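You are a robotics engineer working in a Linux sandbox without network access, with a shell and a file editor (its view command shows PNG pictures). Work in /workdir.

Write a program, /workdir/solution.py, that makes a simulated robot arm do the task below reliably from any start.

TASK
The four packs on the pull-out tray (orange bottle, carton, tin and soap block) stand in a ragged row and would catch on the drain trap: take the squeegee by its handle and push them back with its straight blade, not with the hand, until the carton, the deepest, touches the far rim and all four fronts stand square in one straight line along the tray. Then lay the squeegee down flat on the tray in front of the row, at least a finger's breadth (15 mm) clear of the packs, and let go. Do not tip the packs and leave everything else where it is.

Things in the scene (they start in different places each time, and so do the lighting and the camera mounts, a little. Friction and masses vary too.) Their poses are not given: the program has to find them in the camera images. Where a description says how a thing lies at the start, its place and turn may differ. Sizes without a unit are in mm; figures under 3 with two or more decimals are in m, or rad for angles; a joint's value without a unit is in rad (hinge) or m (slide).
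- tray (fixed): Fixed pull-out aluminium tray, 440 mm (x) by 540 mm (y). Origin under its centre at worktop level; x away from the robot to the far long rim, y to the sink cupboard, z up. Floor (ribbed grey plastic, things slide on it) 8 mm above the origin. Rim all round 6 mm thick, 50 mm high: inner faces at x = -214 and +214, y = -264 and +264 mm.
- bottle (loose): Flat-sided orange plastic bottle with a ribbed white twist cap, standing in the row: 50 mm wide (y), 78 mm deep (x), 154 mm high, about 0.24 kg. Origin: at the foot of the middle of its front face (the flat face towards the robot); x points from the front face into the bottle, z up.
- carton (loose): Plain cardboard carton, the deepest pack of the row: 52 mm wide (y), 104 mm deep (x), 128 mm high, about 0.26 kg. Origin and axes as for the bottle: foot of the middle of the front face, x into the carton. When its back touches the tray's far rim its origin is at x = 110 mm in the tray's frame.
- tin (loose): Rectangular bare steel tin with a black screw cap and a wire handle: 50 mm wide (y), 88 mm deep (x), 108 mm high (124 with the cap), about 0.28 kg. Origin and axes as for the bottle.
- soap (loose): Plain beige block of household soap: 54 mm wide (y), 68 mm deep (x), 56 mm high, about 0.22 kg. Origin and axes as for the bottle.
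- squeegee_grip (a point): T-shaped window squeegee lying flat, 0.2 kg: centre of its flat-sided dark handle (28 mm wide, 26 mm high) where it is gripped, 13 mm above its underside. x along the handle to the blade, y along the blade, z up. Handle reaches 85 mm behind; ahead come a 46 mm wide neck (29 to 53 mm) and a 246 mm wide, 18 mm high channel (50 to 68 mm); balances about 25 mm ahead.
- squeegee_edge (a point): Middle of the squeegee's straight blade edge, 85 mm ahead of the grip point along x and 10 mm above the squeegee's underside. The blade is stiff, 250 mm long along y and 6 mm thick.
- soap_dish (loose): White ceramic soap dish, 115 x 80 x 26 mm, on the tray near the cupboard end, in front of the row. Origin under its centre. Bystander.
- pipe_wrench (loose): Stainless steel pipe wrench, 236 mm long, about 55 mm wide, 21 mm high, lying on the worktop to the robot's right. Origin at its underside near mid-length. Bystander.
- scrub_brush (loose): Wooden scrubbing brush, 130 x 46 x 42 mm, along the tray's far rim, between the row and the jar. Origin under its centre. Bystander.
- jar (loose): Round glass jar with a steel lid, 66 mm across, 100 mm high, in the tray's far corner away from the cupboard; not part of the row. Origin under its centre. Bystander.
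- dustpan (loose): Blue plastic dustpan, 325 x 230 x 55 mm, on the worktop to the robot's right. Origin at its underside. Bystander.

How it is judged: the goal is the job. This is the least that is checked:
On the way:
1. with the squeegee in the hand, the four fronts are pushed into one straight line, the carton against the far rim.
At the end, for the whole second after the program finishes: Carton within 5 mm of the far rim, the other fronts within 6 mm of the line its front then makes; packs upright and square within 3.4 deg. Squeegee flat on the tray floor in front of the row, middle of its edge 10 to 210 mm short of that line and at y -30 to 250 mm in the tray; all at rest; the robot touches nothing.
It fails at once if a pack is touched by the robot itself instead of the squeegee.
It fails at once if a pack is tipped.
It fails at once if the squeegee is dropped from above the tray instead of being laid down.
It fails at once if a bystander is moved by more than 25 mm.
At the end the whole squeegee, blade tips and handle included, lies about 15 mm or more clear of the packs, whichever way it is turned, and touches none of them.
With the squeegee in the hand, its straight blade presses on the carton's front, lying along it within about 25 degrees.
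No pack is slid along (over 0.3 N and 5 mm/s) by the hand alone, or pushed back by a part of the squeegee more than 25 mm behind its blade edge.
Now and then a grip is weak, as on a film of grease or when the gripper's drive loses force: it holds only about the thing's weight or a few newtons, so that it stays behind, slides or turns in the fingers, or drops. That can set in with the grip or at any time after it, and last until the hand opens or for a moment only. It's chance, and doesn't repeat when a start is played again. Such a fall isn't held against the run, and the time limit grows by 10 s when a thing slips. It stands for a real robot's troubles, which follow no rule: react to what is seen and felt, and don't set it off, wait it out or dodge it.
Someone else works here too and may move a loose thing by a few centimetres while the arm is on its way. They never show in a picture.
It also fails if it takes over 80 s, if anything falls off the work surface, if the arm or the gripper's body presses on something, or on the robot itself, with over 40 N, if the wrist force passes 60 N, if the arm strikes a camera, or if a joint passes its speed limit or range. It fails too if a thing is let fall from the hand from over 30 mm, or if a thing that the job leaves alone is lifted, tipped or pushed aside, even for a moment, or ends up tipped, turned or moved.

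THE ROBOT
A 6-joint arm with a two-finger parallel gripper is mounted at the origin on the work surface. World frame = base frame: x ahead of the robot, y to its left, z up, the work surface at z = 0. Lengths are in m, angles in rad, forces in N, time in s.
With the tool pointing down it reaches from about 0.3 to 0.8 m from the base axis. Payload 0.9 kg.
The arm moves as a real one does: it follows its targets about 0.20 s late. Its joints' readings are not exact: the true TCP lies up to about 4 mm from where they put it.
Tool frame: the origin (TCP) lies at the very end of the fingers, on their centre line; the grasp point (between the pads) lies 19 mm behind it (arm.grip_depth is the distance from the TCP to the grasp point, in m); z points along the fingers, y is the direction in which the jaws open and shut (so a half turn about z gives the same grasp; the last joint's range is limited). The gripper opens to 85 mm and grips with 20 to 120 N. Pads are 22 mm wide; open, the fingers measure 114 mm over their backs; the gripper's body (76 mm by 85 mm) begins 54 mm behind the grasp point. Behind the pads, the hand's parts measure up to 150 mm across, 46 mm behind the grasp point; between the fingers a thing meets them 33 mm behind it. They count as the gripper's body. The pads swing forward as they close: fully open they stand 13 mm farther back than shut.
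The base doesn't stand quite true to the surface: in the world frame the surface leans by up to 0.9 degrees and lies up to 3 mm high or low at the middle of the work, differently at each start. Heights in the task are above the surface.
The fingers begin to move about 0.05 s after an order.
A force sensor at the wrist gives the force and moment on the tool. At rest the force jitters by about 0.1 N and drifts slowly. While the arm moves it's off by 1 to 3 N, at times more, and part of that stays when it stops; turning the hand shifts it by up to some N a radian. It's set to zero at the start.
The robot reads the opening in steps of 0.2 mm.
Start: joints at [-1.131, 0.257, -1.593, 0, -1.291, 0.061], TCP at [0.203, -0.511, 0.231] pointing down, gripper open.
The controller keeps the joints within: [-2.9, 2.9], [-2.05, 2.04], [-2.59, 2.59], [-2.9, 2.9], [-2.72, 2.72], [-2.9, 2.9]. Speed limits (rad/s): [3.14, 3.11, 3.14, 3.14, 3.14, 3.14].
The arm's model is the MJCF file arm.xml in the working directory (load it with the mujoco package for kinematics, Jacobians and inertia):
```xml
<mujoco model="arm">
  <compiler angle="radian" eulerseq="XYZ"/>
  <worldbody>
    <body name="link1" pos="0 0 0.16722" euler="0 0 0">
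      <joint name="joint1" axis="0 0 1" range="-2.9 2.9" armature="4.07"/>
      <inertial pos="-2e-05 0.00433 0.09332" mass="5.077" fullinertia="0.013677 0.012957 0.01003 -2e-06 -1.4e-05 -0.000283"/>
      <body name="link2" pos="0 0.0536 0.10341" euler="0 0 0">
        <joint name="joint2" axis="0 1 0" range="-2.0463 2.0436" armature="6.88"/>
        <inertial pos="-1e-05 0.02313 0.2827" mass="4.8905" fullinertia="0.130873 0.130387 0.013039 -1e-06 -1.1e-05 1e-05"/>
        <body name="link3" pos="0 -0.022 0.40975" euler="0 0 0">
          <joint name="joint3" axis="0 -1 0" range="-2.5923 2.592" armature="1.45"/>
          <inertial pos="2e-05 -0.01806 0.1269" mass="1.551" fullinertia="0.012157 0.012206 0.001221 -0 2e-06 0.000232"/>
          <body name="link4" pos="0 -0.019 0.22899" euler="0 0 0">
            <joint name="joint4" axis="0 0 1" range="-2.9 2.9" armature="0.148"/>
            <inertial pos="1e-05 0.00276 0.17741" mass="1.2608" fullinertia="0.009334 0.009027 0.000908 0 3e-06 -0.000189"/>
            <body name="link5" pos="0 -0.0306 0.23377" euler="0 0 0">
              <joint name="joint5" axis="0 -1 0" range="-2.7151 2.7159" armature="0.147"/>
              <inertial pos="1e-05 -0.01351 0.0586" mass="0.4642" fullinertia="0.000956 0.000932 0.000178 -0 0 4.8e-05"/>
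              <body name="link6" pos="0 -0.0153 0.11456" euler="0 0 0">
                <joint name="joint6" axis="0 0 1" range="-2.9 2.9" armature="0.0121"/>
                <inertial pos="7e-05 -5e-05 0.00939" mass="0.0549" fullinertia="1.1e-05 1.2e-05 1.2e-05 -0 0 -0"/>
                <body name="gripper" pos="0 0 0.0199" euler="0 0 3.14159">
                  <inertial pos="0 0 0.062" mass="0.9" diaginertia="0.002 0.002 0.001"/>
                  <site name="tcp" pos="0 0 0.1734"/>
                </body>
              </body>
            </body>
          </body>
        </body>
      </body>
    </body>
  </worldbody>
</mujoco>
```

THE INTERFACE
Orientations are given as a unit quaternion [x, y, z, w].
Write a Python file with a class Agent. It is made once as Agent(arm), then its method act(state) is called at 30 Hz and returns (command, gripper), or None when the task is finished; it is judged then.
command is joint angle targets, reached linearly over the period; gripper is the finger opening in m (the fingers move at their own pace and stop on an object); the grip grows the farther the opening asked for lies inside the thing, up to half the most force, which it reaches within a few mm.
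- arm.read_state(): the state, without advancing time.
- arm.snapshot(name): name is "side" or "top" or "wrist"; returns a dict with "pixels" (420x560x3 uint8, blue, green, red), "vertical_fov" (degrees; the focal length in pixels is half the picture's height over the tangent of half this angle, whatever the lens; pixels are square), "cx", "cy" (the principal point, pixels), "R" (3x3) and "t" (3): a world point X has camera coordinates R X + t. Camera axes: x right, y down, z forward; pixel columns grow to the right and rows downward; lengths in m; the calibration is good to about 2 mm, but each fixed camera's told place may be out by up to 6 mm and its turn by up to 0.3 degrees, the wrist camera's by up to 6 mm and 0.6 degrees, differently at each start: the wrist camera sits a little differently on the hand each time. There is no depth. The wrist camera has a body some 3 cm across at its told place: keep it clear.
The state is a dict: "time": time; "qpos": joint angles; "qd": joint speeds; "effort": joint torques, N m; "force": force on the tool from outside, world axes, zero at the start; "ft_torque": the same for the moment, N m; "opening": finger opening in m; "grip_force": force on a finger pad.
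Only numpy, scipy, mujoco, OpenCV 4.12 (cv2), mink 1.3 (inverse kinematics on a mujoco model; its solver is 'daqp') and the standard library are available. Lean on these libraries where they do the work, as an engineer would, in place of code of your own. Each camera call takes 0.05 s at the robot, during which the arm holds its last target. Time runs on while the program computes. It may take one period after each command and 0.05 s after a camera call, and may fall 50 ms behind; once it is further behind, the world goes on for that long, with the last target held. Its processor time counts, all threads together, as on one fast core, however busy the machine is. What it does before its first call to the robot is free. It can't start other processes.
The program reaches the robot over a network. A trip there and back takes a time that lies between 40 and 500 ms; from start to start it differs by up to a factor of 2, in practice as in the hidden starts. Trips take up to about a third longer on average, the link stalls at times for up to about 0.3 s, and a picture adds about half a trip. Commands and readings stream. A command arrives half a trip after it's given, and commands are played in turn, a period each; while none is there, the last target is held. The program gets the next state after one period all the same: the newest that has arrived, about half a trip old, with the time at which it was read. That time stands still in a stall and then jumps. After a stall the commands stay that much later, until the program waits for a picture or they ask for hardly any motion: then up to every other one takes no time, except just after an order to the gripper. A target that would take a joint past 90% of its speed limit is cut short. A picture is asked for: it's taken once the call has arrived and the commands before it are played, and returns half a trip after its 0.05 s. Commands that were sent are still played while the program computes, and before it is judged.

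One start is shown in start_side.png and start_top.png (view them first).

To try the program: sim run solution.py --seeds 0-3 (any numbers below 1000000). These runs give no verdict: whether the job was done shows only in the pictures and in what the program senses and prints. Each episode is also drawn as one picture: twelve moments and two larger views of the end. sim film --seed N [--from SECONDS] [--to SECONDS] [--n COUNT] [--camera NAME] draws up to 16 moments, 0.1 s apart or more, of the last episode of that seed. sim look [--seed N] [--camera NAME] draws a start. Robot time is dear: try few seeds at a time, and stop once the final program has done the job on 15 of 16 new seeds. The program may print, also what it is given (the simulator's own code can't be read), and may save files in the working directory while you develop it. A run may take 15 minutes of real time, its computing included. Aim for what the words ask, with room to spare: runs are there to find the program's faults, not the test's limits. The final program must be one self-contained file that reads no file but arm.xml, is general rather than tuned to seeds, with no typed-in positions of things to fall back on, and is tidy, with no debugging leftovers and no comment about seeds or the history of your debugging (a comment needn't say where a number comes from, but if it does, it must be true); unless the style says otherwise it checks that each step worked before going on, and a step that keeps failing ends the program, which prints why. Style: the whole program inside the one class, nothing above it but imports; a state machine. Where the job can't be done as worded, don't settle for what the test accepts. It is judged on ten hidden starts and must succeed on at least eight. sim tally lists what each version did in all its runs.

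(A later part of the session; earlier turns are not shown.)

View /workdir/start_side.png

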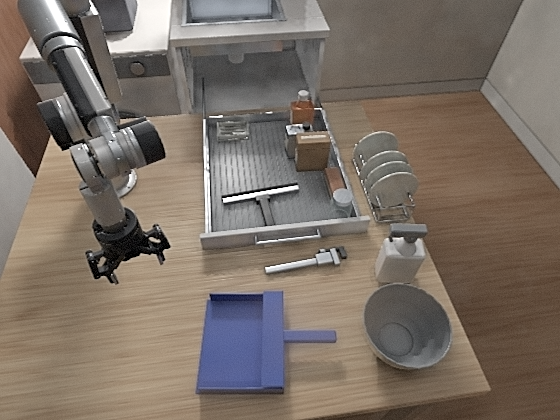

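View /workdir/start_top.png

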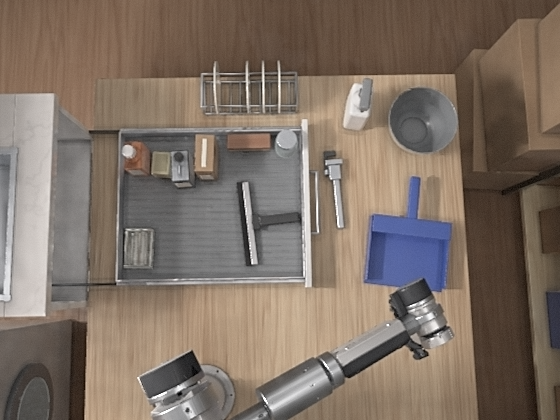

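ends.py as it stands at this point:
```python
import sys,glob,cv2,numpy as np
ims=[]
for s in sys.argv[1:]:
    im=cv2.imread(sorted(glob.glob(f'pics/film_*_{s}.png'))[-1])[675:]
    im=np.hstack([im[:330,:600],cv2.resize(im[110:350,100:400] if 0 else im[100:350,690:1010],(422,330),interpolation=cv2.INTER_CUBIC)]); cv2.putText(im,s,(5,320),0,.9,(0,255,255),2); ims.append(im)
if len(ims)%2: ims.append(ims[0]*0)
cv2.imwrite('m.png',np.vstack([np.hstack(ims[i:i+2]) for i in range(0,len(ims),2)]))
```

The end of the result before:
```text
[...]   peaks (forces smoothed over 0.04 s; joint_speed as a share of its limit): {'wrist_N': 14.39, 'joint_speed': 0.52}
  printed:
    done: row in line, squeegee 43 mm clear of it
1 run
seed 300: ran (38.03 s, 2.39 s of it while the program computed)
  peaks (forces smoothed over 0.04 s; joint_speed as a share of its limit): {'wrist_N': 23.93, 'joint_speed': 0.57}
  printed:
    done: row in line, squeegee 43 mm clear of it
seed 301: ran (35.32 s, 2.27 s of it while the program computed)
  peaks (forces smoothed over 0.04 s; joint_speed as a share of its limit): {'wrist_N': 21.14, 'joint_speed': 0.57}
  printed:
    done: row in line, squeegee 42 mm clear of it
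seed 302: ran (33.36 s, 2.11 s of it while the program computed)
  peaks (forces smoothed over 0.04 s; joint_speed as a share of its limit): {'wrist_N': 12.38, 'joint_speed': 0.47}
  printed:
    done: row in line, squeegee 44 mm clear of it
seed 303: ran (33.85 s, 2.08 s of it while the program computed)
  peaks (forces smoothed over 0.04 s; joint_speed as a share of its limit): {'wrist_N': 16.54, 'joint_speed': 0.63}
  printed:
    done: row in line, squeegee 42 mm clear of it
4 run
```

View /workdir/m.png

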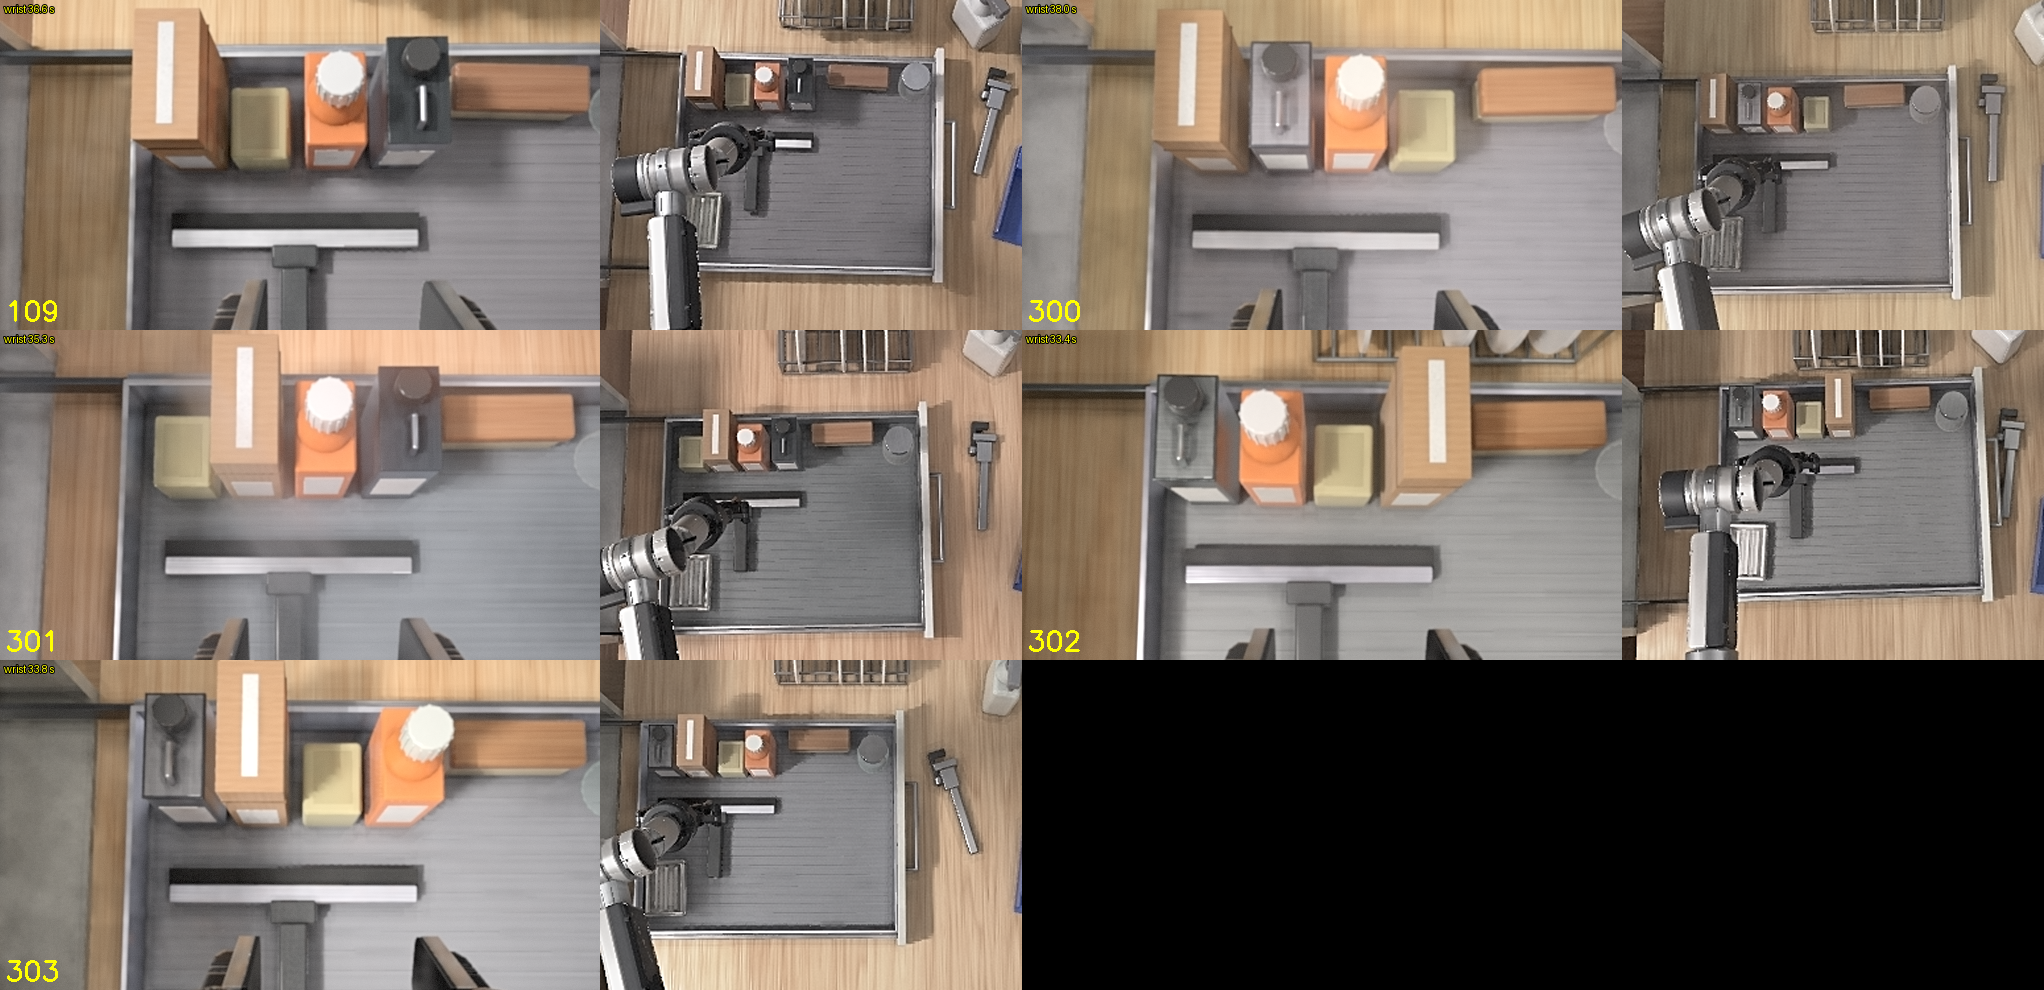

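```bash
cd /workdir; sed -n '330,900p' solution.py
```

```text
            return 'carton short of the rim'
        for name in self.PACKS:
            x, _, _, yaw, _, _ = self.coordinates(self.things[name])
            if abs(x - line) > offset:
                return f'{name} out of line'
            if abs(yaw) > turn:
                return f'{name} askew'
        return None

    def grip_is_firm(self):
        return (abs(self.sensed['opening'] - self.HANDLE_WIDTH) < 0.004
                and self.sensed['grip_force'] > 35)

    def bump_watch(self, limit):
        """An alarm for a new force on the hand or, once it holds the squeegee, a failing grip."""
        before = np.array(self.sensed['force'])
        return lambda: (np.linalg.norm(self.sensed['force'] - before) > limit
                        or (self.held is not None and not self.grip_is_firm()))

    def load_watch(self):
        """The bump alarm, and one for the squeegee's weight leaving the hand."""
        bumped, moments = self.bump_watch(8.0), []

        def alarm():
            jaw_axis = self.forward(self.sensed['qpos'])[:3, 1]
            moments.append(jaw_axis @ self.sensed['ft_torque'])
            return bumped() or (len(moments) > 20
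                                and np.median(moments[-20:-12]) - np.median(moments[-6:]) > 0.09)
        return alarm

    # ------------------------------------------------------------------ motion

    def forward(self, joints):
        """World pose of the hand."""
        self.kinematics.update(np.asarray(joints))
        return self.kinematics.get_transform_frame_to_world('tcp', 'site').as_matrix() @ self.flip

    def hand(self, joints=None):
        """Pose of the hand at the given joint angles, by default the commanded ones."""
        return np.linalg.inv(self.tray) @ self.forward(self.joints if joints is None else joints)

    def shifted(self, **offset):
        return self.pose(**offset) @ self.hand()

    def at_height(self, height):
        return self.shifted(z=height - self.hand()[2, 3])

    def command(self, hand):
        self.kinematics.update(self.joints)
        self.tcp_task.set_target(mink.SE3.from_matrix(self.tray @ hand @ self.flip))
        for _ in range(5):
            step = mink.solve_ik(self.kinematics, [self.tcp_task], 1.0, 'daqp', 1e-6)
            self.kinematics.integrate_inplace(step, 1.0)
            if np.abs(step).max() < 1e-4:
                break
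        self.joints = self.kinematics.q.copy()

    def move(self, target, speed, alarm=None):
        return (yield from self.follow([self.hand(), target], speed, alarm))

    def follow(self, poses, speed, alarm=None):
        """Ease the hand through the poses at up to `speed`; False if the alarm stops it."""
        points = np.array([self.coordinates(pose) for pose in poses])
        steps = np.diff(points, axis=0) * [1, 1, 1, 0.2, 0.2, 0.2]
        along = np.r_[0, np.cumsum(np.linalg.norm(steps, axis=1))]
        if along[-1] < 0.0003:
            return True
        count = int(np.ceil(max(np.pi / 2 * along[-1] / speed, 0.3) / self.PERIOD))
        for distance in along[-1] * (1 - np.cos(np.pi * np.arange(1, count + 1) / count)) / 2:
            self.command(self.pose(*[np.interp(distance, along, axis) for axis in points.T]))
            yield
            if alarm is not None and alarm():
                return False
        return True

    def creep(self, direction, distance, limit, lead):
        """Advance slowly until a force of `limit` opposes; False if none does.

        The target never leads the measured hand by more than `lead`, which bounds the force
        of the contact however late the readings arrive.
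        """
        start, direction = self.hand(), np.array(direction, float)

        def progress():
            return (self.hand(self.sensed['qpos'])[:3, 3] - start[:3, 3]) @ direction

        yield from self.wait_for(lambda: progress() > -0.001, 1.0)
        before, travel = np.array(self.sensed['force']), 0.0
        world_direction = self.tray[:3, :3] @ direction
        for _ in range(int((distance / 0.002 + 1.0) / self.PERIOD)):
            if (before - self.sensed['force']) @ world_direction > limit:
                self.command(self.pose(*direction * (progress() + 0.0005)) @ start)
                yield
                return True
            if progress() > distance - 0.001:
                break
            travel = min(travel + 0.004 * self.PERIOD, progress() + lead, distance)
            self.command(self.pose(*direction * travel) @ start)
            yield
        return False

    def hold(self, seconds):
        for _ in range(round(seconds / self.PERIOD)):
            yield

    def wait_for(self, condition, seconds):
        for _ in range(round(seconds / self.PERIOD)):
            if condition():
                return
            yield

    def outline(self):
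        """Points round the squeegee, in its own frame."""
        across, along = np.linspace(-1, 1, 13) * self.HALF_BLADE, np.linspace(-0.085, 0.04, 7)
        return np.array([(x, y, 0) for x in (0.05, self.EDGE) for y in across]
                        + [(x, y, 0) for x in along for y in (-0.016, 0.016)])

    def footprint(self, name):
        depth, width, _ = self.SIZES[name]
        return self.apply(self.things[name], self.rectangle(0, depth, -width / 2, width / 2, 0))

    def clearance_maps(self, cell):
        """Distance to the nearest obstacle over the tray: at floor level, and at the hand's."""
        low = np.zeros((round(0.8 / cell),) * 2, np.uint8)
        tall = np.ones_like(low)

        def draw(image, corners, value):
            cv2.fillConvexPoly(image, np.rint((corners[:, 1::-1] + 0.4) / cell).astype(np.int32), value)

        draw(low, self.rectangle(-self.RIM_X, self.RIM_X, -self.RIM_Y, self.RIM_Y, 0), 1)
        for name, (_, _, height) in self.SIZES.items():
            for image in (low, tall) if height > 0.05 else (low,):
                draw(image, self.footprint(name), 0)
        return cell * np.array([cv2.distanceTransform(free, cv2.DIST_L2, 5)
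                                - cv2.distanceTransform(1 - free, cv2.DIST_L2, 5) for free in (low, tall)])

    def plan_path(self, start, goal):
        """Squeegee poses along a short curve that keeps clear of everything, or None."""
        cell = 0.002
        maps = self.clearance_maps(cell)
        fingers = [(self.GRIP_AHEAD, y, 0) for y in (-0.03, 0.03)]
        hand = [(x, y, 1) for x in (-0.06, 0.02) for y in (-0.07, 0.07)]
        x, y, level = np.vstack([self.outline(), fingers, hand]).T
        ends = np.array([self.coordinates(pose)[[0, 1, 3]] for pose in (start, goal)])

        def curves(inner, count):
            inner = inner.reshape(3, 3, -1)
            first, last = (np.broadcast_to(end[None, :, None], inner[:1].shape) for end in ends)
            return BPoly(np.concatenate([first, inner, last])[:, None], [0, 1])(np.linspace(0, 1, count))

        def clearance(curve):
            px, py, yaw = (curve[:, i, :, None] for i in range(3))
            cos, sin = np.cos(yaw), np.sin(yaw)
            rows, columns = (np.clip((v + 0.4) / cell + 0.5, 0, len(maps[0]) - 1).astype(int)
                             for v in (px + cos * x - sin * y, py + sin * x + cos * y))
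            return maps[level.astype(int), rows, columns].min(axis=-1)

        def cost(inner):
            curve = curves(inner, 28)
            steps = np.linalg.norm(np.diff(curve, axis=0) * [[1], [1], [0.2]], axis=1)
            crowding = np.exp(-np.maximum(clearance(curve), -0.03) / 0.012)
            return (steps * (1 + 15 * (crowding[1:] + crowding[:-1]))).sum(axis=0) + (steps ** 2).sum(axis=0)

        straight = np.linspace(ends[0], ends[1], 5)[1:-1].ravel()
        spread = np.tile([0.2, 0.2, 0.8], 3)
        best = differential_evolution(cost, np.c_[straight - spread, straight + spread], x0=straight,
                                      popsize=8, maxiter=45, seed=0, polish=False,
                                      vectorized=True, updating='deferred')
        curve = curves(best.x, 60)
        room = clearance(curve)[:, 0]
        if room.min() < min(0.006, room[0] - cell):
            return None
        return [self.pose(px, py, start[2, 3], yaw) for px, py, yaw in curve[..., 0]]

    # ------------------------------------------------------------------ finding things

    def picture(self, camera):
        shot = self.arm.snapshot(camera)
        self.sensed = self.arm.read_state()
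        return self.make_view(shot, camera)

    def make_view(self, shot, camera):
        """A picture's log-colour channels and its projection from the tray's frame."""
        told = np.eye(4)
        told[:3, :3], told[:3, 3] = shot['R'], shot['t']
        focal = len(shot['pixels']) / 2 / np.tan(np.radians(shot['vertical_fov']) / 2)
        logs = np.log(cv2.GaussianBlur(shot['pixels'].astype(np.float32), (0, 0), 0.6) + 12)
        blue, green, red = cv2.split(logs)
        light = (red + 2 * green + blue) / 4
        return {'told': told, 'focal': focal, 'centre': np.array([shot['cx'], shot['cy']]),
                'camera': self.lens_fix @ told @ self.tray if camera == 'wrist' else told @ self.tray_from_top,
                'light': light, 'red': red - green, 'yellow': green - blue, 'warm': red - blue,
                'pale': light - np.hypot(red - green, green - blue)}

    def find_tray(self, view, area, yaws, floor, cell):
        """Pose of the tray in the view's frame, or None: grey on wood, with a pale front panel."""
        outside = [(-0.245, -0.225, -0.27, 0.27), (0.225, 0.245, -0.27, 0.27),
                   (-0.22, 0.22, 0.27, 0.285), (-0.22, 0.22, -0.305, -0.29)]
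        rims = [(-0.225, -0.205, -0.27, 0.27), (0.205, 0.225, -0.27, 0.27),
                (-0.22, 0.22, 0.255, 0.27), (-0.22, 0.22, -0.29, -0.275)]
        body = [(*band, 0.25) for band in outside] + [(*band, -0.25) for band in rims]
        body.append((-0.2, 0.1, -0.25, 0.25, -0.5))
        panel = [(-0.24, 0.24, -0.29, -0.27, 1.0), (-0.2, 0.2, -0.26, -0.245, -0.5), (*outside[3], -0.5)]
        wood = np.clip((view['warm'] - np.percentile(view['warm'], 10)) / 0.35, 0, 1)
        pale = np.clip(view['pale'] - np.median(view['pale']), 0, 0.6)
        height = floor + self.RIM_TOP
        score, pose = self.search(view, [(wood, height, body), (pale, height, panel)], area, yaws, cell)
        pose, support = self.fit_tray(view, pose @ self.pose(z=floor))
        return pose if score > 0.1 and support > 0.3 else None

    def fit_tray(self, view, pose):
        """Refine the tray's pose on its outline, then on the rim's inner edge and the front panel."""
        sigma = (0.01, 0.01, 0.005, 0.02, 0, 0)
        outer = self.loop(self.rectangle(-0.226, 0.226, -0.288, 0.27, self.RIM_TOP), -1)
        pose, _ = self.fit(view, view['warm'], outer, pose, sigma, self.reaches(view, pose, 0.012)[:2], 50)
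        inner = self.loop(self.rectangle(-self.RIM_X, self.RIM_X, -self.RIM_Y, self.RIM_Y, self.RIM_TOP), -1)
        panel = (*outer[0][:2], 1)
        return self.fit(view, view['light'], [panel, *inner], pose, sigma, self.reaches(view, pose, 0.008), 50)

    def calibrate_wrist(self, view):
        """Correct the wrist camera by the open fingers it shows, then the tray by its rim.

        The fingers stand still in the picture, so the mean of the pictures taken so far keeps
        them and blurs what lies behind.
        """
        self.finger_pictures.append(view['light'])
        fingers = np.mean(self.finger_pictures, axis=0)
        mount = view['told'] @ self.forward(self.sensed['qpos'])
        gap, half, tip = self.sensed['opening'] / 2, 0.01, 0.013
        edges = []
        for side in (1, -1):
            pad = [(half, side * (gap + 0.003), tip), (half, side * gap, tip),
                   (-half, side * gap, tip), (-half, side * gap, tip + 0.02)]
            edges += [(a, b, side) for a, b in zip(pad, pad[1:])]
        fits = [self.fit({**view, 'camera': mount}, fingers, edges, self.pose(x, y),
                         (0.004, 0.004, 0.004, 0.005, 0, 0), (16, 8, 4, 3))
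                for x in (-0.003, 0.003) for y in (-0.004, 0, 0.004)]
        pads, support = max(fits, key=lambda fit: fit[1])
        lens_fix = mount @ pads @ np.linalg.inv(mount)
        view = {**view, 'camera': lens_fix @ view['told'] @ self.tray}
        tray = self.find_tray(view, (-0.025, 0.025, -0.025, 0.025), [0], 0.0, 0.002)
        if support < 0.45 or tray is None:
            return None
        self.mount, self.lens_fix, self.tray = mount, lens_fix, self.tray @ tray
        return self.reframe(view, tray)

    def blade_edges(self, half=HALF_BLADE):
        """The black blade's outline: a tip, the edge, the other tip, the seam with the channel."""
        outline = self.loop(self.rectangle(0.068, self.EDGE, -half, half, 0.013), -1)
        return outline[:3] + [((0.068, half, 0.016), (0.068, -half, 0.016), -1)]

    def find_squeegee(self, view, near=None):
        """Level pose of the squeegee, anywhere on the tray's floor or near a given pose."""
        light = self.relative(view, 'light')
        patches = [(0.068, 0.085, -0.125, 0.125, -1.0), (0.05, 0.068, -0.123, 0.123, 0.6),
                   (0.087, 0.097, -0.125, 0.125, 0.4), (-0.085, 0.05, -0.014, 0.014, -0.4),
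                   (-0.085, 0.025, 0.018, 0.03, 0.2), (-0.085, 0.025, -0.03, -0.018, 0.2)]
        for side in (1, -1):
            for y, weight in ((0.117, 0.15), (0.133, -0.15)):
                span = side * y - 0.008, side * y + 0.008
                patches += [(0.05, 0.068, *span, weight), (0.068, 0.085, *span, -weight)]
        if near is None:
            area, yaws = (-0.19, 0.15, -0.24, 0.24), np.arange(-60, 151, 3)
        else:
            x, y, _, yaw, _, _ = self.coordinates(near)
            area, yaws = (x - 0.06, x + 0.06, y - 0.06, y + 0.06), np.degrees(yaw) + np.arange(-24, 25, 2)
        floor = 0.0 if near is None else near[2, 3]
        score, pose = self.search(view, [(np.clip(light, -0.8, 0.6), floor + 0.016, patches)], area, yaws, 0.003)
        channel_ends = self.loop(self.rectangle(0.05, 0.068, -0.123, 0.123, 0.017), 1)[::2]
        pose, support = self.fit(view, light, self.blade_edges() + channel_ends, pose @ self.pose(z=floor),
                                 (0.01, 0.01, 0.004, 0.05, 0, 0), self.reaches(view, pose, 0.008))
        return pose if score > 0.4 and support > 0.5 else None

    def sight_blade(self, view):
        """Measure the held blade against the tray in the top picture, and steer by that."""
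        expected = self.hand(self.sensed['qpos']) @ self.held
        pose = self.find_squeegee(view, near=expected)
        if pose is None or self.blade_shift(pose, expected) > 0.03:
            return False
        pose[2, 3] = expected[2, 3]
        self.held = self.held @ np.linalg.inv(expected) @ pose
        return True

    def squeegee_in_hand(self, expected, tolerance, height_free=False):
        """The squeegee's pose in the hand, or None unless it is held firmly near `expected`."""
< truncated 50 characters > self.lens_fix @ self.mount}
        neck = ((0.052, -0.023, 0.021), (0.052, 0.023, 0.021), -1)
        pose, support = self.fit(view, view['light'], [*self.blade_edges(0.09)[1::2], neck], expected,
                                 (0.004, 0, 0.003 * height_free, 0.02, 0, 0), (24, 8, 4))
        in_place = support > 0.5 and self.blade_shift(pose, expected) < tolerance
        return pose if in_place and self.grip_is_firm() else None

    def has_slipped(self):
        return self.squeegee_in_hand(self.seated_grip, 0.0025) is None

    def looks(self, view):
        """Layers (picture, height, weighted patches) that tell each pack and bystander apart."""
        light, red, yellow = (self.relative(view, key) for key in ('light', 'red', 'yellow'))
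        vivid, hue = np.clip(np.hypot(red, yellow) / 0.22, 0, 1), np.degrees(np.arctan2(yellow, red))
        orange, brown, beige = (vivid * np.exp(-0.5 * ((hue - middle) / spread) ** 2)
                                for middle, spread in ((33, 14), (54, 14), (88, 20)))
        light = np.clip(light, -0.8, 0.9)
        slope = np.hypot(*np.gradient(light))
        edgy = slope / (slope + 0.08)
        glint = cv2.morphologyEx(light, cv2.MORPH_TOPHAT, np.ones((7, 7), np.uint8))
        glint /= glint + 0.25

        def face(name, weight, surround=0.0, margin=0.008):
            depth, width, _ = self.SIZES[name]
            return self.spot(0, depth, -width / 2, width / 2, weight, surround, margin)

        def border(name):
            depth, width, _ = self.SIZES[name]
            return self.spot(0.002, depth - 0.002, 0.002 - width / 2, width / 2 - 0.002, -0.3, 1.0, 0.004)

        return {
            'bottle': [(orange, 0.107, face('bottle', 1.0, -0.3)), (edgy, 0.107, border('bottle')),
                       (light - vivid, 0.154, self.spot(0.027, 0.051, -0.012, 0.012, 0.5, -0.5, 0.012))],
            'carton': [(brown, 0.128, face('carton', 1.0, -0.3)), (edgy, 0.128, border('carton')),
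                       (light - vivid, 0.128, self.spot(0.012, 0.092, -0.006, 0.006, 1.0, -1.0, 0.008))],
            'soap': [(beige, 0.056, face('soap', 1.2, -0.8)), (edgy, 0.056, border('soap'))],
            'tin': [(-vivid, 0.108, face('tin', 0.5)), (edgy, 0.108, border('tin')),
                    (edgy, 0.108, [(0.008, 0.046, y, y + 0.008, -0.4) for y in (-0.019, 0.011)]),
                    (edgy, 0.124, self.spot(0.056, 0.076, -0.010, 0.010, -0.8, 0.8, 0.006)),
                    (-light, 0.124, self.spot(0.055, 0.077, -0.011, 0.011, 0.5, -0.3, 0.008)),
                    (glint, 0.120, self.spot(0.019, 0.044, -0.002, 0.002, 0.8, -0.5, 0.008)),
                    (glint, 0.052, self.spot(-0.003, 0.003, -0.018, 0.018, 1.0, -0.5, 0.008))],
            'soap_dish': [(light, 0.026, face('soap_dish', 1.0, -1.0)), (edgy, 0.026, face('soap_dish', 1.0)),
                          (edgy, 0.026, border('soap_dish'))],
            'scrub_brush': [(orange, 0.042, face('scrub_brush', 1.2, -1.0))],
            'jar': [(light - vivid, 0.100, self.spot(0.006, 0.06, -0.027, 0.027, 1.0, -0.6, 0.012)),
                    (edgy, 0.100, border('jar'))]}

    def find_things(self, view, names):
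        """Update the poses of the named things from a top picture; return those not seen."""
        # The part of the tray that is searched for each thing: x from, to, y from, to.
        row = (0.0, 0.14, -0.05, 0.24)
        areas = {'soap_dish': (-0.215, -0.06, 0.08, 0.23), 'scrub_brush': (0.09, 0.175, -0.2, -0.03),
                 'jar': (0.08, 0.155, -0.235, -0.16)}
        looks = self.looks(view)

        def place(order, found):
            for name in order:
                taken = [pose[1, 3] for other, (_, pose) in found.items() if {name, other} <= set(self.PACKS)]
                found = {**found, name: self.search(view, looks[name], areas.get(name, row),
                                                    np.arange(-12, 13, 4), 0.002, taken)}
            return found

        # The tin mirrors the soap beside it, so either may be taken for the other.
        found = place([name for name in names if name not in ('soap', 'tin')], {})
        found = max(place(('soap', 'tin'), found), place(('tin', 'soap'), found),
                    key=lambda choice: choice['soap'][0] + choice['tin'][0])
        seen = {name: pose for name, (score, pose) in found.items() if score > 0.2}
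        self.things.update(seen)
        self.fit_tops(view, [name for name in self.PACKS if name in seen])
        return [name for name in names if name not in seen]

    def tape_edges(self):
        """The strip of pale tape on the carton's lid."""
        return self.loop(self.rectangle(0.0135, 0.0905, -0.0062, 0.0062, self.PACKS['carton'][2]), 1)

    def fit_tops(self, view, names):
        """Refine the packs' poses on the edges of their tops, leaving out what neighbours hide."""
        colours = cv2.merge([view['light'], 2 * view['red'], 2 * view['yellow']])

        def top(name, height):
            depth, width, _ = self.PACKS[name]
            return self.rectangle(0, depth, -width / 2, width / 2, height)

        for name in names:
            height, pose = self.PACKS[name][2], self.things[name]
            edges = self.loop(top(name, height), 0)
            if name == 'carton':
                edges += self.tape_edges()
            hidden = np.zeros(colours.shape[:2], np.float32)
            for other in self.PACKS:
                if other in self.things and self.PACKS[other][2] > height:
                    body = np.vstack([top(other, height), top(other, self.PACKS[other][2])])
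                    corners = np.rint(self.project(view, self.things[other], body)).astype(np.int32)
                    cv2.fillConvexPoly(hidden, cv2.convexHull(corners), 1)
            self.things[name], _ = self.fit(view, colours, edges, pose, (0.003, 0.003, 0, 0.06, 0, 0),
                                            self.reaches(view, pose, 0.005), hidden=cv2.dilate(hidden, None))

    def fit_fronts(self, view):
        """Measure the packs from close by: on their pale labels, and the soap on its top.

        A pack whose label does not show clearly keeps the pose that the top camera gave it.
        """
        for name, (half, bottom, top) in self.LABELS.items():
            label = self.loop([(0, -half, bottom), (0, -half, top), (0, half, top), (0, half, bottom)], 1)
            square = self.pose(*self.things[name][:3, 3])
            pose, support = self.fit(view, view['pale'], label, square, (0.004, 0.004, 0, 0.15, 0, 0),
                                     self.reaches(view, square, 0.008))
            if support > 0.7:
                # Shadows fray a label's top edge, so the turn comes from its bottom edge.
                edges = label[3:] + (self.tape_edges()[::2] if name == 'carton' else [])
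                self.things[name], _ = self.fit(view, view['pale'], edges, pose, (0.002, 0.002, 0, 0.15, 0, 0),
                                                (6, 3, 2) if name == 'carton' else (2, 2))
        self.fit_tops(view, ['soap'])

    # ------------------------------------------------------------------ image tools

    @staticmethod
    def reframe(view, pose):
        """The same view, projecting from the frame at `pose`."""
        return {**view, 'camera': view['camera'] @ pose}

    def project(self, view, pose, points):
        seen = self.apply(view['camera'] @ pose, points)
        return seen[..., :2] / seen[..., 2:] * view['focal'] + view['centre']

    def pixels(self, view, pose, length):
        """How many pixels a length spans at a pose."""
        return length * view['focal'] / (view['camera'] @ pose)[2, 3]

    def reaches(self, view, pose, length):
        first = max(self.pixels(view, pose, length), 2)
        return first, max(first / 2, 2), 2

    @staticmethod
    def sample(image, where):
        """Image values at pixel positions; NaN outside the picture."""
        return cv2.remap(image, where.astype(np.float32), None, cv2.INTER_LINEAR,
                         borderMode=cv2.BORDER_CONSTANT, borderValue=(np.nan,) * 4)

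    def relative(self, view, channel):
        """A channel less its usual value on the tray's floor, which cancels the lighting."""
        x, y = np.meshgrid(np.linspace(-0.2, 0.1, 40), np.linspace(-0.25, 0.25, 60))
        floor = self.sample(view[channel], self.project(view, np.eye(4), np.dstack([x, y, 0 * x])))
        return view[channel] - np.nanmedian(floor)

    def search(self, view, layers, area, yaws, cell, taken=()):
        """Best score and level pose of a template within an area, away from the `taken` ys.

        Each layer is rectified at its own height, and scores the weighted means of its patches.
        """
        patches = np.vstack([layer[2] for layer in layers])
        low, high = patches[:, [0, 2]].min(axis=0), patches[:, [1, 3]].max(axis=0)
        size = np.rint((high - low) / cell).astype(int)
        templates = [np.zeros(size, np.float32) for _ in layers]
        for template, layer in zip(templates, layers):
            for x0, x1, y0, y1, weight in layer[2]:
                (i0, j0), (i1, j1) = np.rint(([[x0, y0], [x1, y1]] - low) / cell).astype(int)
                template[i0:i1, j0:j1] += weight / ((i1 - i0) * (j1 - j0))
        best = (-np.inf, np.eye(4))
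        for yaw in np.radians(yaws):
            turn = self.pose(yaw=yaw)
            corners = self.apply(turn.T, self.rectangle(*area, 0))[:, :2]
            first = corners.min(axis=0)
            count = np.ceil((corners.max(axis=0) - first) / cell).astype(int) + 1
            scores = 0
            for template, (image, height, _) in zip(templates, layers):
                plane = view['camera'] @ turn @ self.pose(*(first + low + cell / 2), height)
                warp = np.c_[plane[:3, 1] * cell, plane[:3, 0] * cell, plane[:3, 3]]
                warp[:2] = view['focal'] * warp[:2] + np.outer(view['centre'], warp[2])
                flat = cv2.warpPerspective(image.astype(np.float32), warp, tuple((count + size - 1)[::-1]),
                                           flags=cv2.INTER_LINEAR | cv2.WARP_INVERSE_MAP)
                scores = scores + cv2.matchTemplate(flat, template, cv2.TM_CCORR)
            x, y = np.tensordot(turn[:2, :2], np.indices(count) * cell + first[:, None, None], 1)
            allowed = (area[0] <= x) & (x <= area[1]) & (area[2] <= y) & (y <= area[3])
            for other in taken:
                allowed &= np.abs(y - other) > 0.05
            index = np.unravel_index(np.where(allowed, scores, -np.inf).argmax(), scores.shape)
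            if allowed[index] and scores[index] > best[0]:
                best = (scores[index], self.pose(x[index], y[index], 0, yaw))
        return best

    def fit(self, view, image, edges, pose, sigma, reaches, count=16, hidden=None):
        """Refine a pose until the model's edges lie on the picture's; also the share that does.

        An edge is (from, to, sign): +1 if the image is brighter on its left, -1 if darker, 0 if
        either. `sigma` is how far each coordinate is likely to be out, 0 to keep it fixed.
        """
        lines = np.array([np.linspace(a, b, count + 4) for a, b, _ in edges])
        points, ahead = lines[:, 2:-2].reshape(-1, 3), lines[:, 3:-1].reshape(-1, 3)
        signs = np.repeat([sign for _, _, sign in edges], count)[:, None]
        change, sigma, support = np.zeros(6), np.array(sigma), 0.0
        for reach in reaches:
            current = pose @ self.pose(*change * sigma)
            where = self.project(view, current, points)
            tangent = self.project(view, current, ahead) - where
            normal = tangent[:, ::-1] * [1, -1] / np.linalg.norm(tangent, axis=1, keepdims=True)
            offsets = np.arange(-reach - 0.5, reach + 0.6, 0.5)
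            profile = np.atleast_3d(self.sample(image, where[:, None] + offsets[:, None] * normal[:, None]))
            slope = profile[:, 2:] - profile[:, :-2]
            strength = np.where(signs == 0, np.linalg.norm(slope, axis=2), signs * slope[..., 0])
            visible = np.isfinite(strength[:, strength.shape[1] // 2])
            if hidden is not None:
                visible &= self.sample(hidden, where[None])[0] < 0.5
            strength, offsets = np.maximum(np.nan_to_num(strength), 0), offsets[1:-1]
            peak = (strength * np.exp(-0.5 * (offsets / reach) ** 2)).argmax(axis=1)
            mass = strength ** 2 * (np.abs(offsets - offsets[peak, None]) < 1.1) + 1e-12
            target = where + normal * ((mass @ offsets) / mass.sum(axis=1))[:, None]
            contrast = strength[np.arange(len(peak)), peak]
            weight = visible * contrast / (contrast + 0.05)

            def misses(trial):
                placed = self.project(view, pose @ self.pose(*trial * sigma), points)
                return ((placed - target) * normal).sum(axis=1)

            def residuals(trial):
                miss = misses(trial)
                return np.r_[weight * miss / np.sqrt(1 + (4 * miss / reach) ** 2), trial]

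            change = least_squares(residuals, change, max_nfev=15, xtol=1e-3).x
            support = np.sum((weight > 0.3) & (np.abs(misses(change)) < 1.5)) / max(visible.sum(), 10)
        return pose @ self.pose(*change * sigma), support

    # ------------------------------------------------------------------ geometry

    @staticmethod
    def pose(x=0.0, y=0.0, z=0.0, yaw=0.0, pitch=0.0, roll=0.0):
        matrix = np.eye(4)
        matrix[:3, :3] = Rotation.from_euler('ZYX', [yaw, pitch, roll]).as_matrix()
        matrix[:3, 3] = x, y, z
        return matrix

    @staticmethod
    def coordinates(pose):
        return np.r_[pose[:3, 3], Rotation.from_matrix(pose[:3, :3]).as_euler('ZYX')]

    @staticmethod
    def apply(pose, points):
        return np.asarray(points) @ pose[:3, :3].T + pose[:3, 3]

    def blade_shift(self, pose, other):
        """How far the blade's tips lie apart between two poses of the squeegee."""
        tips = [(self.EDGE, y, 0.01) for y in (-self.HALF_BLADE, self.HALF_BLADE)]
        return np.linalg.norm(self.apply(pose, tips) - self.apply(other, tips), axis=1).max()

    @staticmethod
    def rectangle(x0, x1, y0, y1, z):
        """Corners, anticlockwise seen from above."""
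        return np.array([(x0, y0, z), (x1, y0, z), (x1, y1, z), (x0, y1, z)], float)

    @staticmethod
    def loop(corners, sign):
        return [(a, b, sign) for a, b in zip(corners, np.roll(corners, -1, axis=0))]

    @staticmethod
    def spot(x0, x1, y0, y1, inside, around, margin):
        """Patches that weigh a rectangle by `inside` and the band round it by `around`."""
        inner = (x1 - x0) * (y1 - y0)
        outer = (x1 - x0 + 2 * margin) * (y1 - y0 + 2 * margin)
        return [(x0, x1, y0, y1, inside - around * inner / (outer - inner)),
                (x0 - margin, x1 + margin, y0 - margin, y1 + margin, around * outer / (outer - inner))]
```

```bash
cd /workdir && md5sum solution.py && sim run solution.py --seeds 304-307 | grep -v drawn; python3 ends.py 304 305 306 307
```

```text
7d5c757cc69f78faac81db12841ea6e9  solution.py
seed 304: ran (33.07 s, 1.68 s of it while the program computed)
  peaks (forces smoothed over 0.04 s; joint_speed as a share of its limit): {'wrist_N': 14.14, 'joint_speed': 0.51}
  printed:
    done: row in line, squeegee 43 mm clear of it
seed 305: ran (32.48 s, 2.15 s of it while the program computed)
  peaks (forces smoothed over 0.04 s; joint_speed as a share of its limit): {'wrist_N': 15.82, 'joint_speed': 0.54}
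  printed:
    done: row in line, squeegee 42 mm clear of it
seed 306: ran (34.97 s, 2.15 s of it while the program computed)
  peaks (forces smoothed over 0.04 s; joint_speed as a share of its limit): {'wrist_N': 20.38, 'joint_speed': 0.58}
  printed:
    done: row in line, squeegee 44 mm clear of it
seed 307: ran (31.87 s, 1.93 s of it while the program computed)
  peaks (forces smoothed over 0.04 s; joint_speed as a share of its limit): {'wrist_N': 16.9, 'joint_speed': 0.52}
  printed:
    done: row in line, squeegee 43 mm clear of it
4 run
```

View /workdir/m.png

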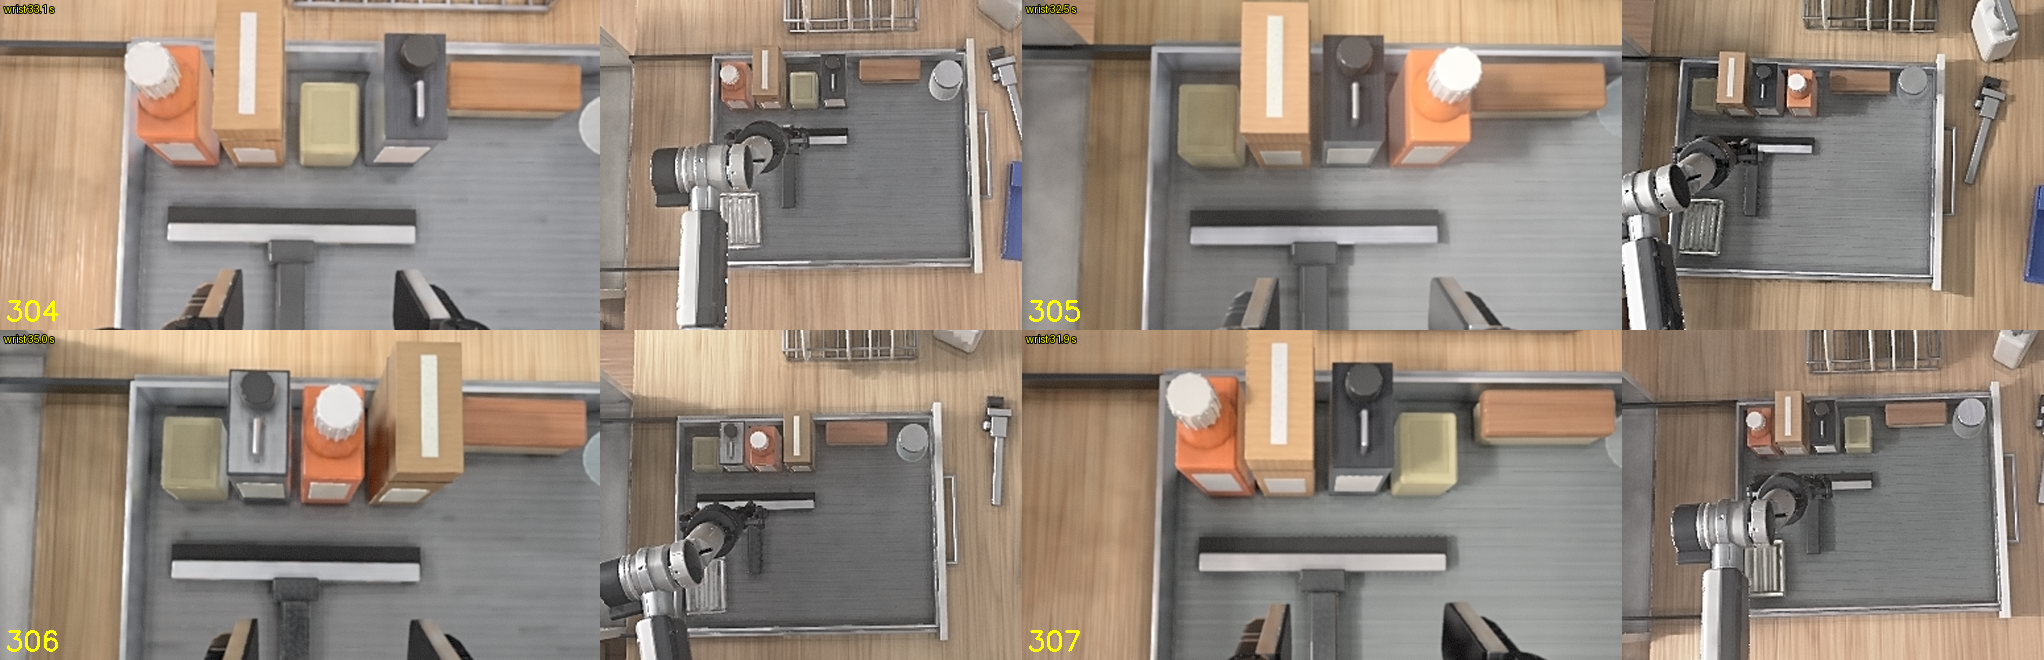

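```bash
cd /workdir && sim run solution.py --seeds 308-311 | grep -v drawn; python3 ends.py 308 309 310 311
```

View /workdir/m.png

```text
seed 308: ran (35.13 s, 1.88 s of it while the program computed)
  peaks (forces smoothed over 0.04 s; joint_speed as a share of its limit): {'wrist_N': 15.65, 'joint_speed': 0.49}
  printed:
    done: row in line, squeegee 42 mm clear of it
seed 309: ran (42.65 s, 2.44 s of it while the program computed)
  peaks (forces smoothed over 0.04 s; joint_speed as a share of its limit): {'wrist_N': 15.56, 'joint_speed': 0.56}
  printed:
    10.1 s: no firm grip on the handle; going to regrip
    done: row in line, squeegee 43 mm clear of it
seed 310: ran (37.72 s, 2.24 s of it while the program computed)
  peaks (forces smoothed over 0.04 s; joint_speed as a share of its limit): {'wrist_N': 16.56, 'joint_speed': 0.6}
  printed:
    done: row in line, squeegee 41 mm clear of it
seed 311: ran (36.91 s, 2.35 s of it while the program computed)
  peaks (forces smoothed over 0.04 s; joint_speed as a share of its limit): {'wrist_N': 14.46, 'joint_speed': 0.47}
  printed:
    done: row in line, squeegee 43 mm clear of it
4 run
```

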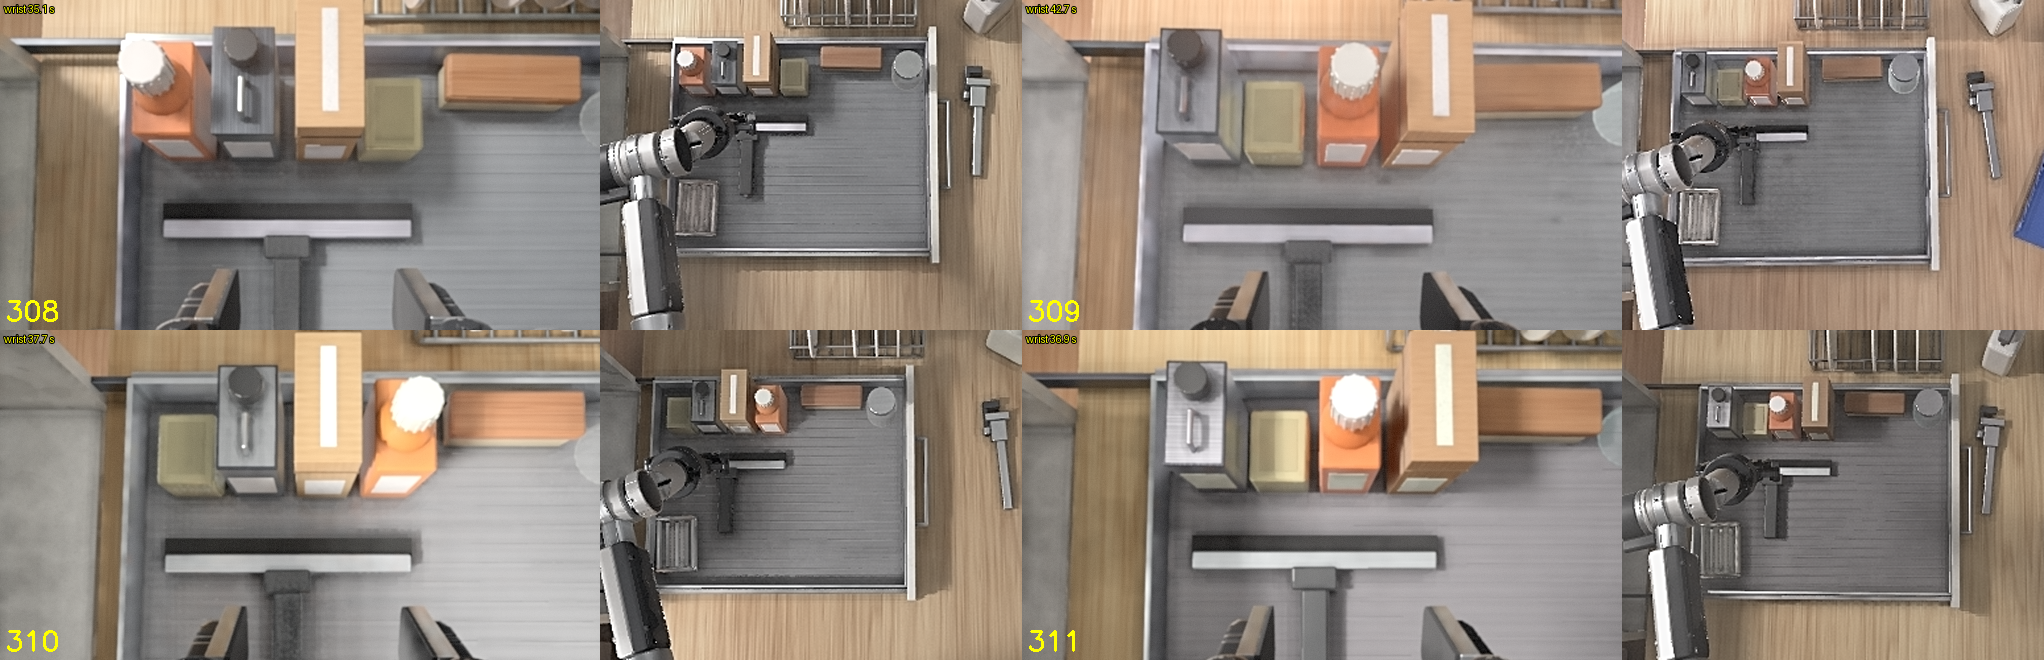

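```bash
cd /workdir && sim run solution.py --seeds 312-315 | grep -v drawn; python3 ends.py 312 313 314 315
```

View /workdir/m.png

```text
seed 312: ran (37.63 s, 1.71 s of it while the program computed)
  peaks (forces smoothed over 0.04 s; joint_speed as a share of its limit): {'wrist_N': 14.38, 'joint_speed': 0.54}
  printed:
    done: row in line, squeegee 42 mm clear of it
seed 313: ran (36.25 s, 1.92 s of it while the program computed)
  peaks (forces smoothed over 0.04 s; joint_speed as a share of its limit): {'wrist_N': 20.61, 'joint_speed': 0.57}
  printed:
    done: row in line, squeegee 41 mm clear of it
seed 314: ran (33.62 s, 1.72 s of it while the program computed)
  peaks (forces smoothed over 0.04 s; joint_speed as a share of its limit): {'wrist_N': 24.96, 'joint_speed': 0.54}
  printed:
    done: row in line, squeegee 43 mm clear of it
seed 315: ran (34.31 s, 1.78 s of it while the program computed)
  peaks (forces smoothed over 0.04 s; joint_speed as a share of its limit): {'wrist_N': 16.44, 'joint_speed': 0.55}
  printed:
    done: row in line, squeegee 43 mm clear of it
4 run
```

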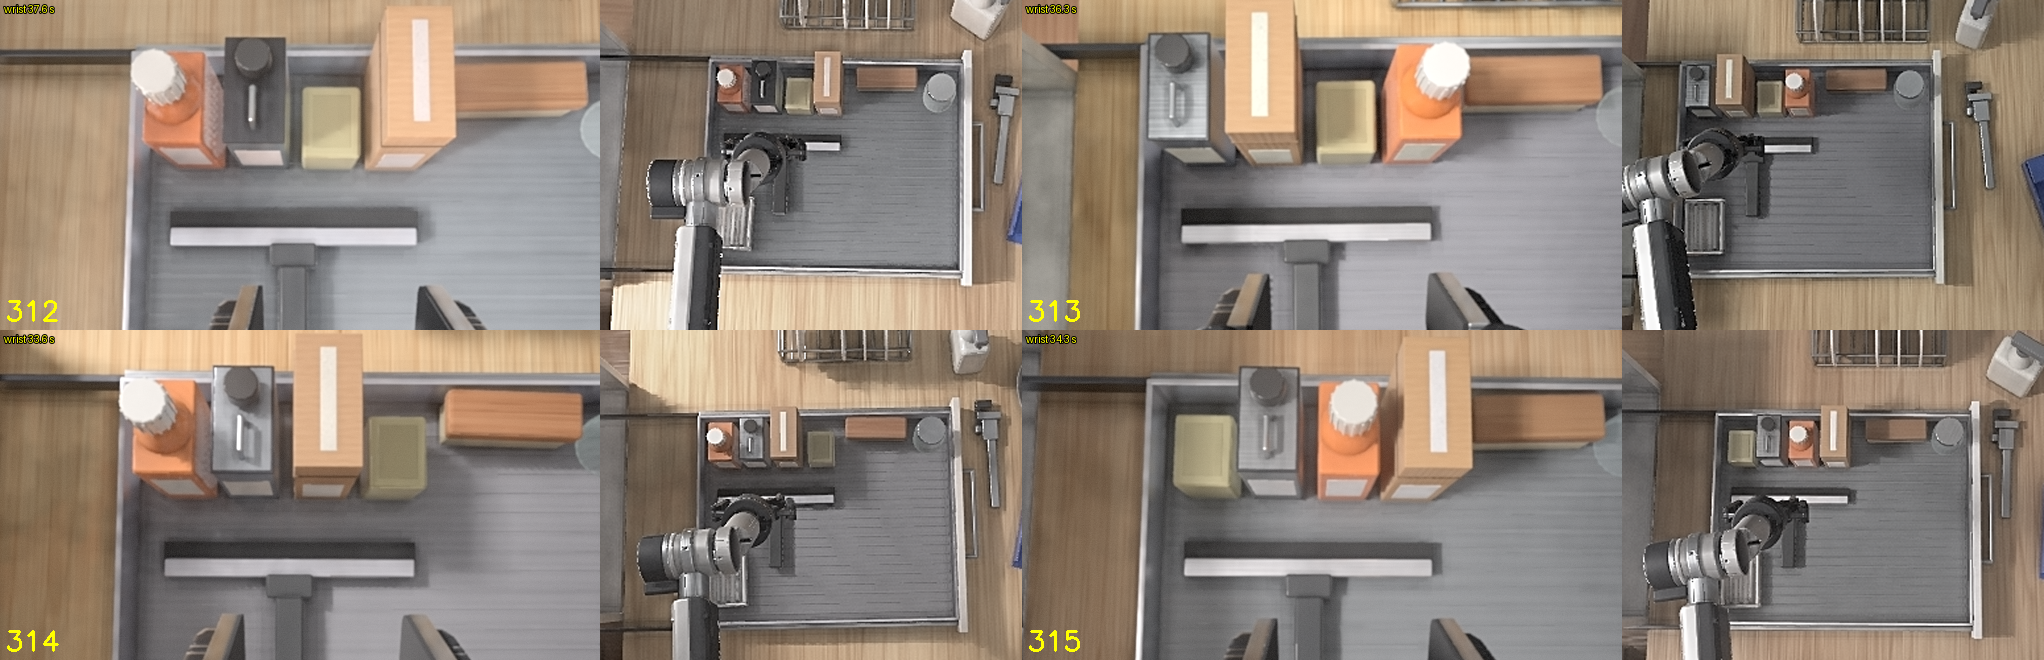

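```bash
cd /workdir && sim tally; md5sum solution.py; grep -n "open(\|np.load\|imread\|imwrite\|from_xml" solution.py; head -12 solution.py; ls
```

```text
versions 1-1: 1 runs
version 2, exp.py: 1 runs, on seeds 2; peak wrist force 20 N, highest fall 0 mm, largest shift of a thing to be left alone 0 mm
version 3, exp.py: 1 runs, on seeds 3; peak wrist force 36 N, highest fall 0 mm, largest shift of a thing to be left alone 0 mm
version 4, dev.py: 3 runs, on seeds 4-6; peak wrist force 26 N, highest fall 0 mm, largest shift of a thing to be left alone 0 mm
version 5, dev.py: 4 runs, on seeds 4,15-17; peak wrist force 27 N, highest fall 0 mm, largest shift of a thing to be left alone 0 mm
version 6, dev_a.py: 1 runs, on seeds 21; peak wrist force 20 N, highest fall 6 mm, largest shift of a thing to be left alone 0 mm
version 7, dev_b.py: 1 runs, on seeds 23; peak wrist force 35 N, highest fall 7 mm, largest shift of a thing to be left alone 0 mm
version 8, dev_c.py: 1 runs, on seeds 26; peak wrist force 15 N, highest fall 0 mm, largest shift of a thing to be left alone 0 mm
version 9, solution.py: 12 runs, on seeds 100-111; peak wrist force 28 N, highest fall 0 mm, largest shift of a thing to be left alone 0 mm
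version 10, dev_d.py: 2 runs, on seeds 100-101; peak wrist force 16 N, highest fall 0 mm, largest shift of a thing to be left alone 0 mm
version 11, dev_d.py: 2 runs, on seeds 108-109; peak wrist force 16 N, highest fall 0 mm, largest shift of a thing to be left alone 0 mm
version 12, solution.py: 6 runs, on seeds 108-109,200-203; peak wrist force 30 N, highest fall 0 mm, largest shift of a thing to be left alone 0 mm
version 13, solution.py as it stands: 17 runs, on seeds 109,300-315; peak wrist force 25 N, highest fall 0 mm, largest shift of a thing to be left alone 0 mm
7d5c757cc69f78faac81db12841ea6e9  solution.py
53:        self.kinematics = mink.Configuration(mujoco.MjModel.from_xml_path('arm.xml'))
import cv2
import mink
import mujoco
import numpy as np
from scipy.interpolate import BPoly
from scipy.optimize import differential_evolution, least_squares
from scipy.spatial.transform import Rotation


class Agent:
    """Squares the row of packs with the squeegee, then lays the squeegee down.

arm.xml
data
dev.py
dev_a.py
dev_b.py
dev_c.py
dev_d.py
ends.py
exp.py
inj.py
inj2.py
logs
m.png
m1.png
m2.png
m3.png
pics
probe.py
rp.py
show.py
solution.py
start_side.png
start_top.png
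stop.py
t_c.py
t_f.py
t_l.py
t_ov.py
t_prof.py
t_r.py
t_s.py
t_t.py
t_top.py
t_wrist.py
tail.py
tops
u.py
v1.py
v2.py
```

```bash
cd /workdir && mkdir -p scratch && mv data logs tops dev*.py ends.py exp.py inj*.py m.png m1.png m2.png m3.png probe.py rp.py show.py stop.py t_*.py tail.py u.py v1.py v2.py scratch/ && ls && md5sum solution.py
```

```text
arm.xml
pics
scratch
solution.py
start_side.png
start_top.png
7d5c757cc69f78faac81db12841ea6e9  solution.py
```

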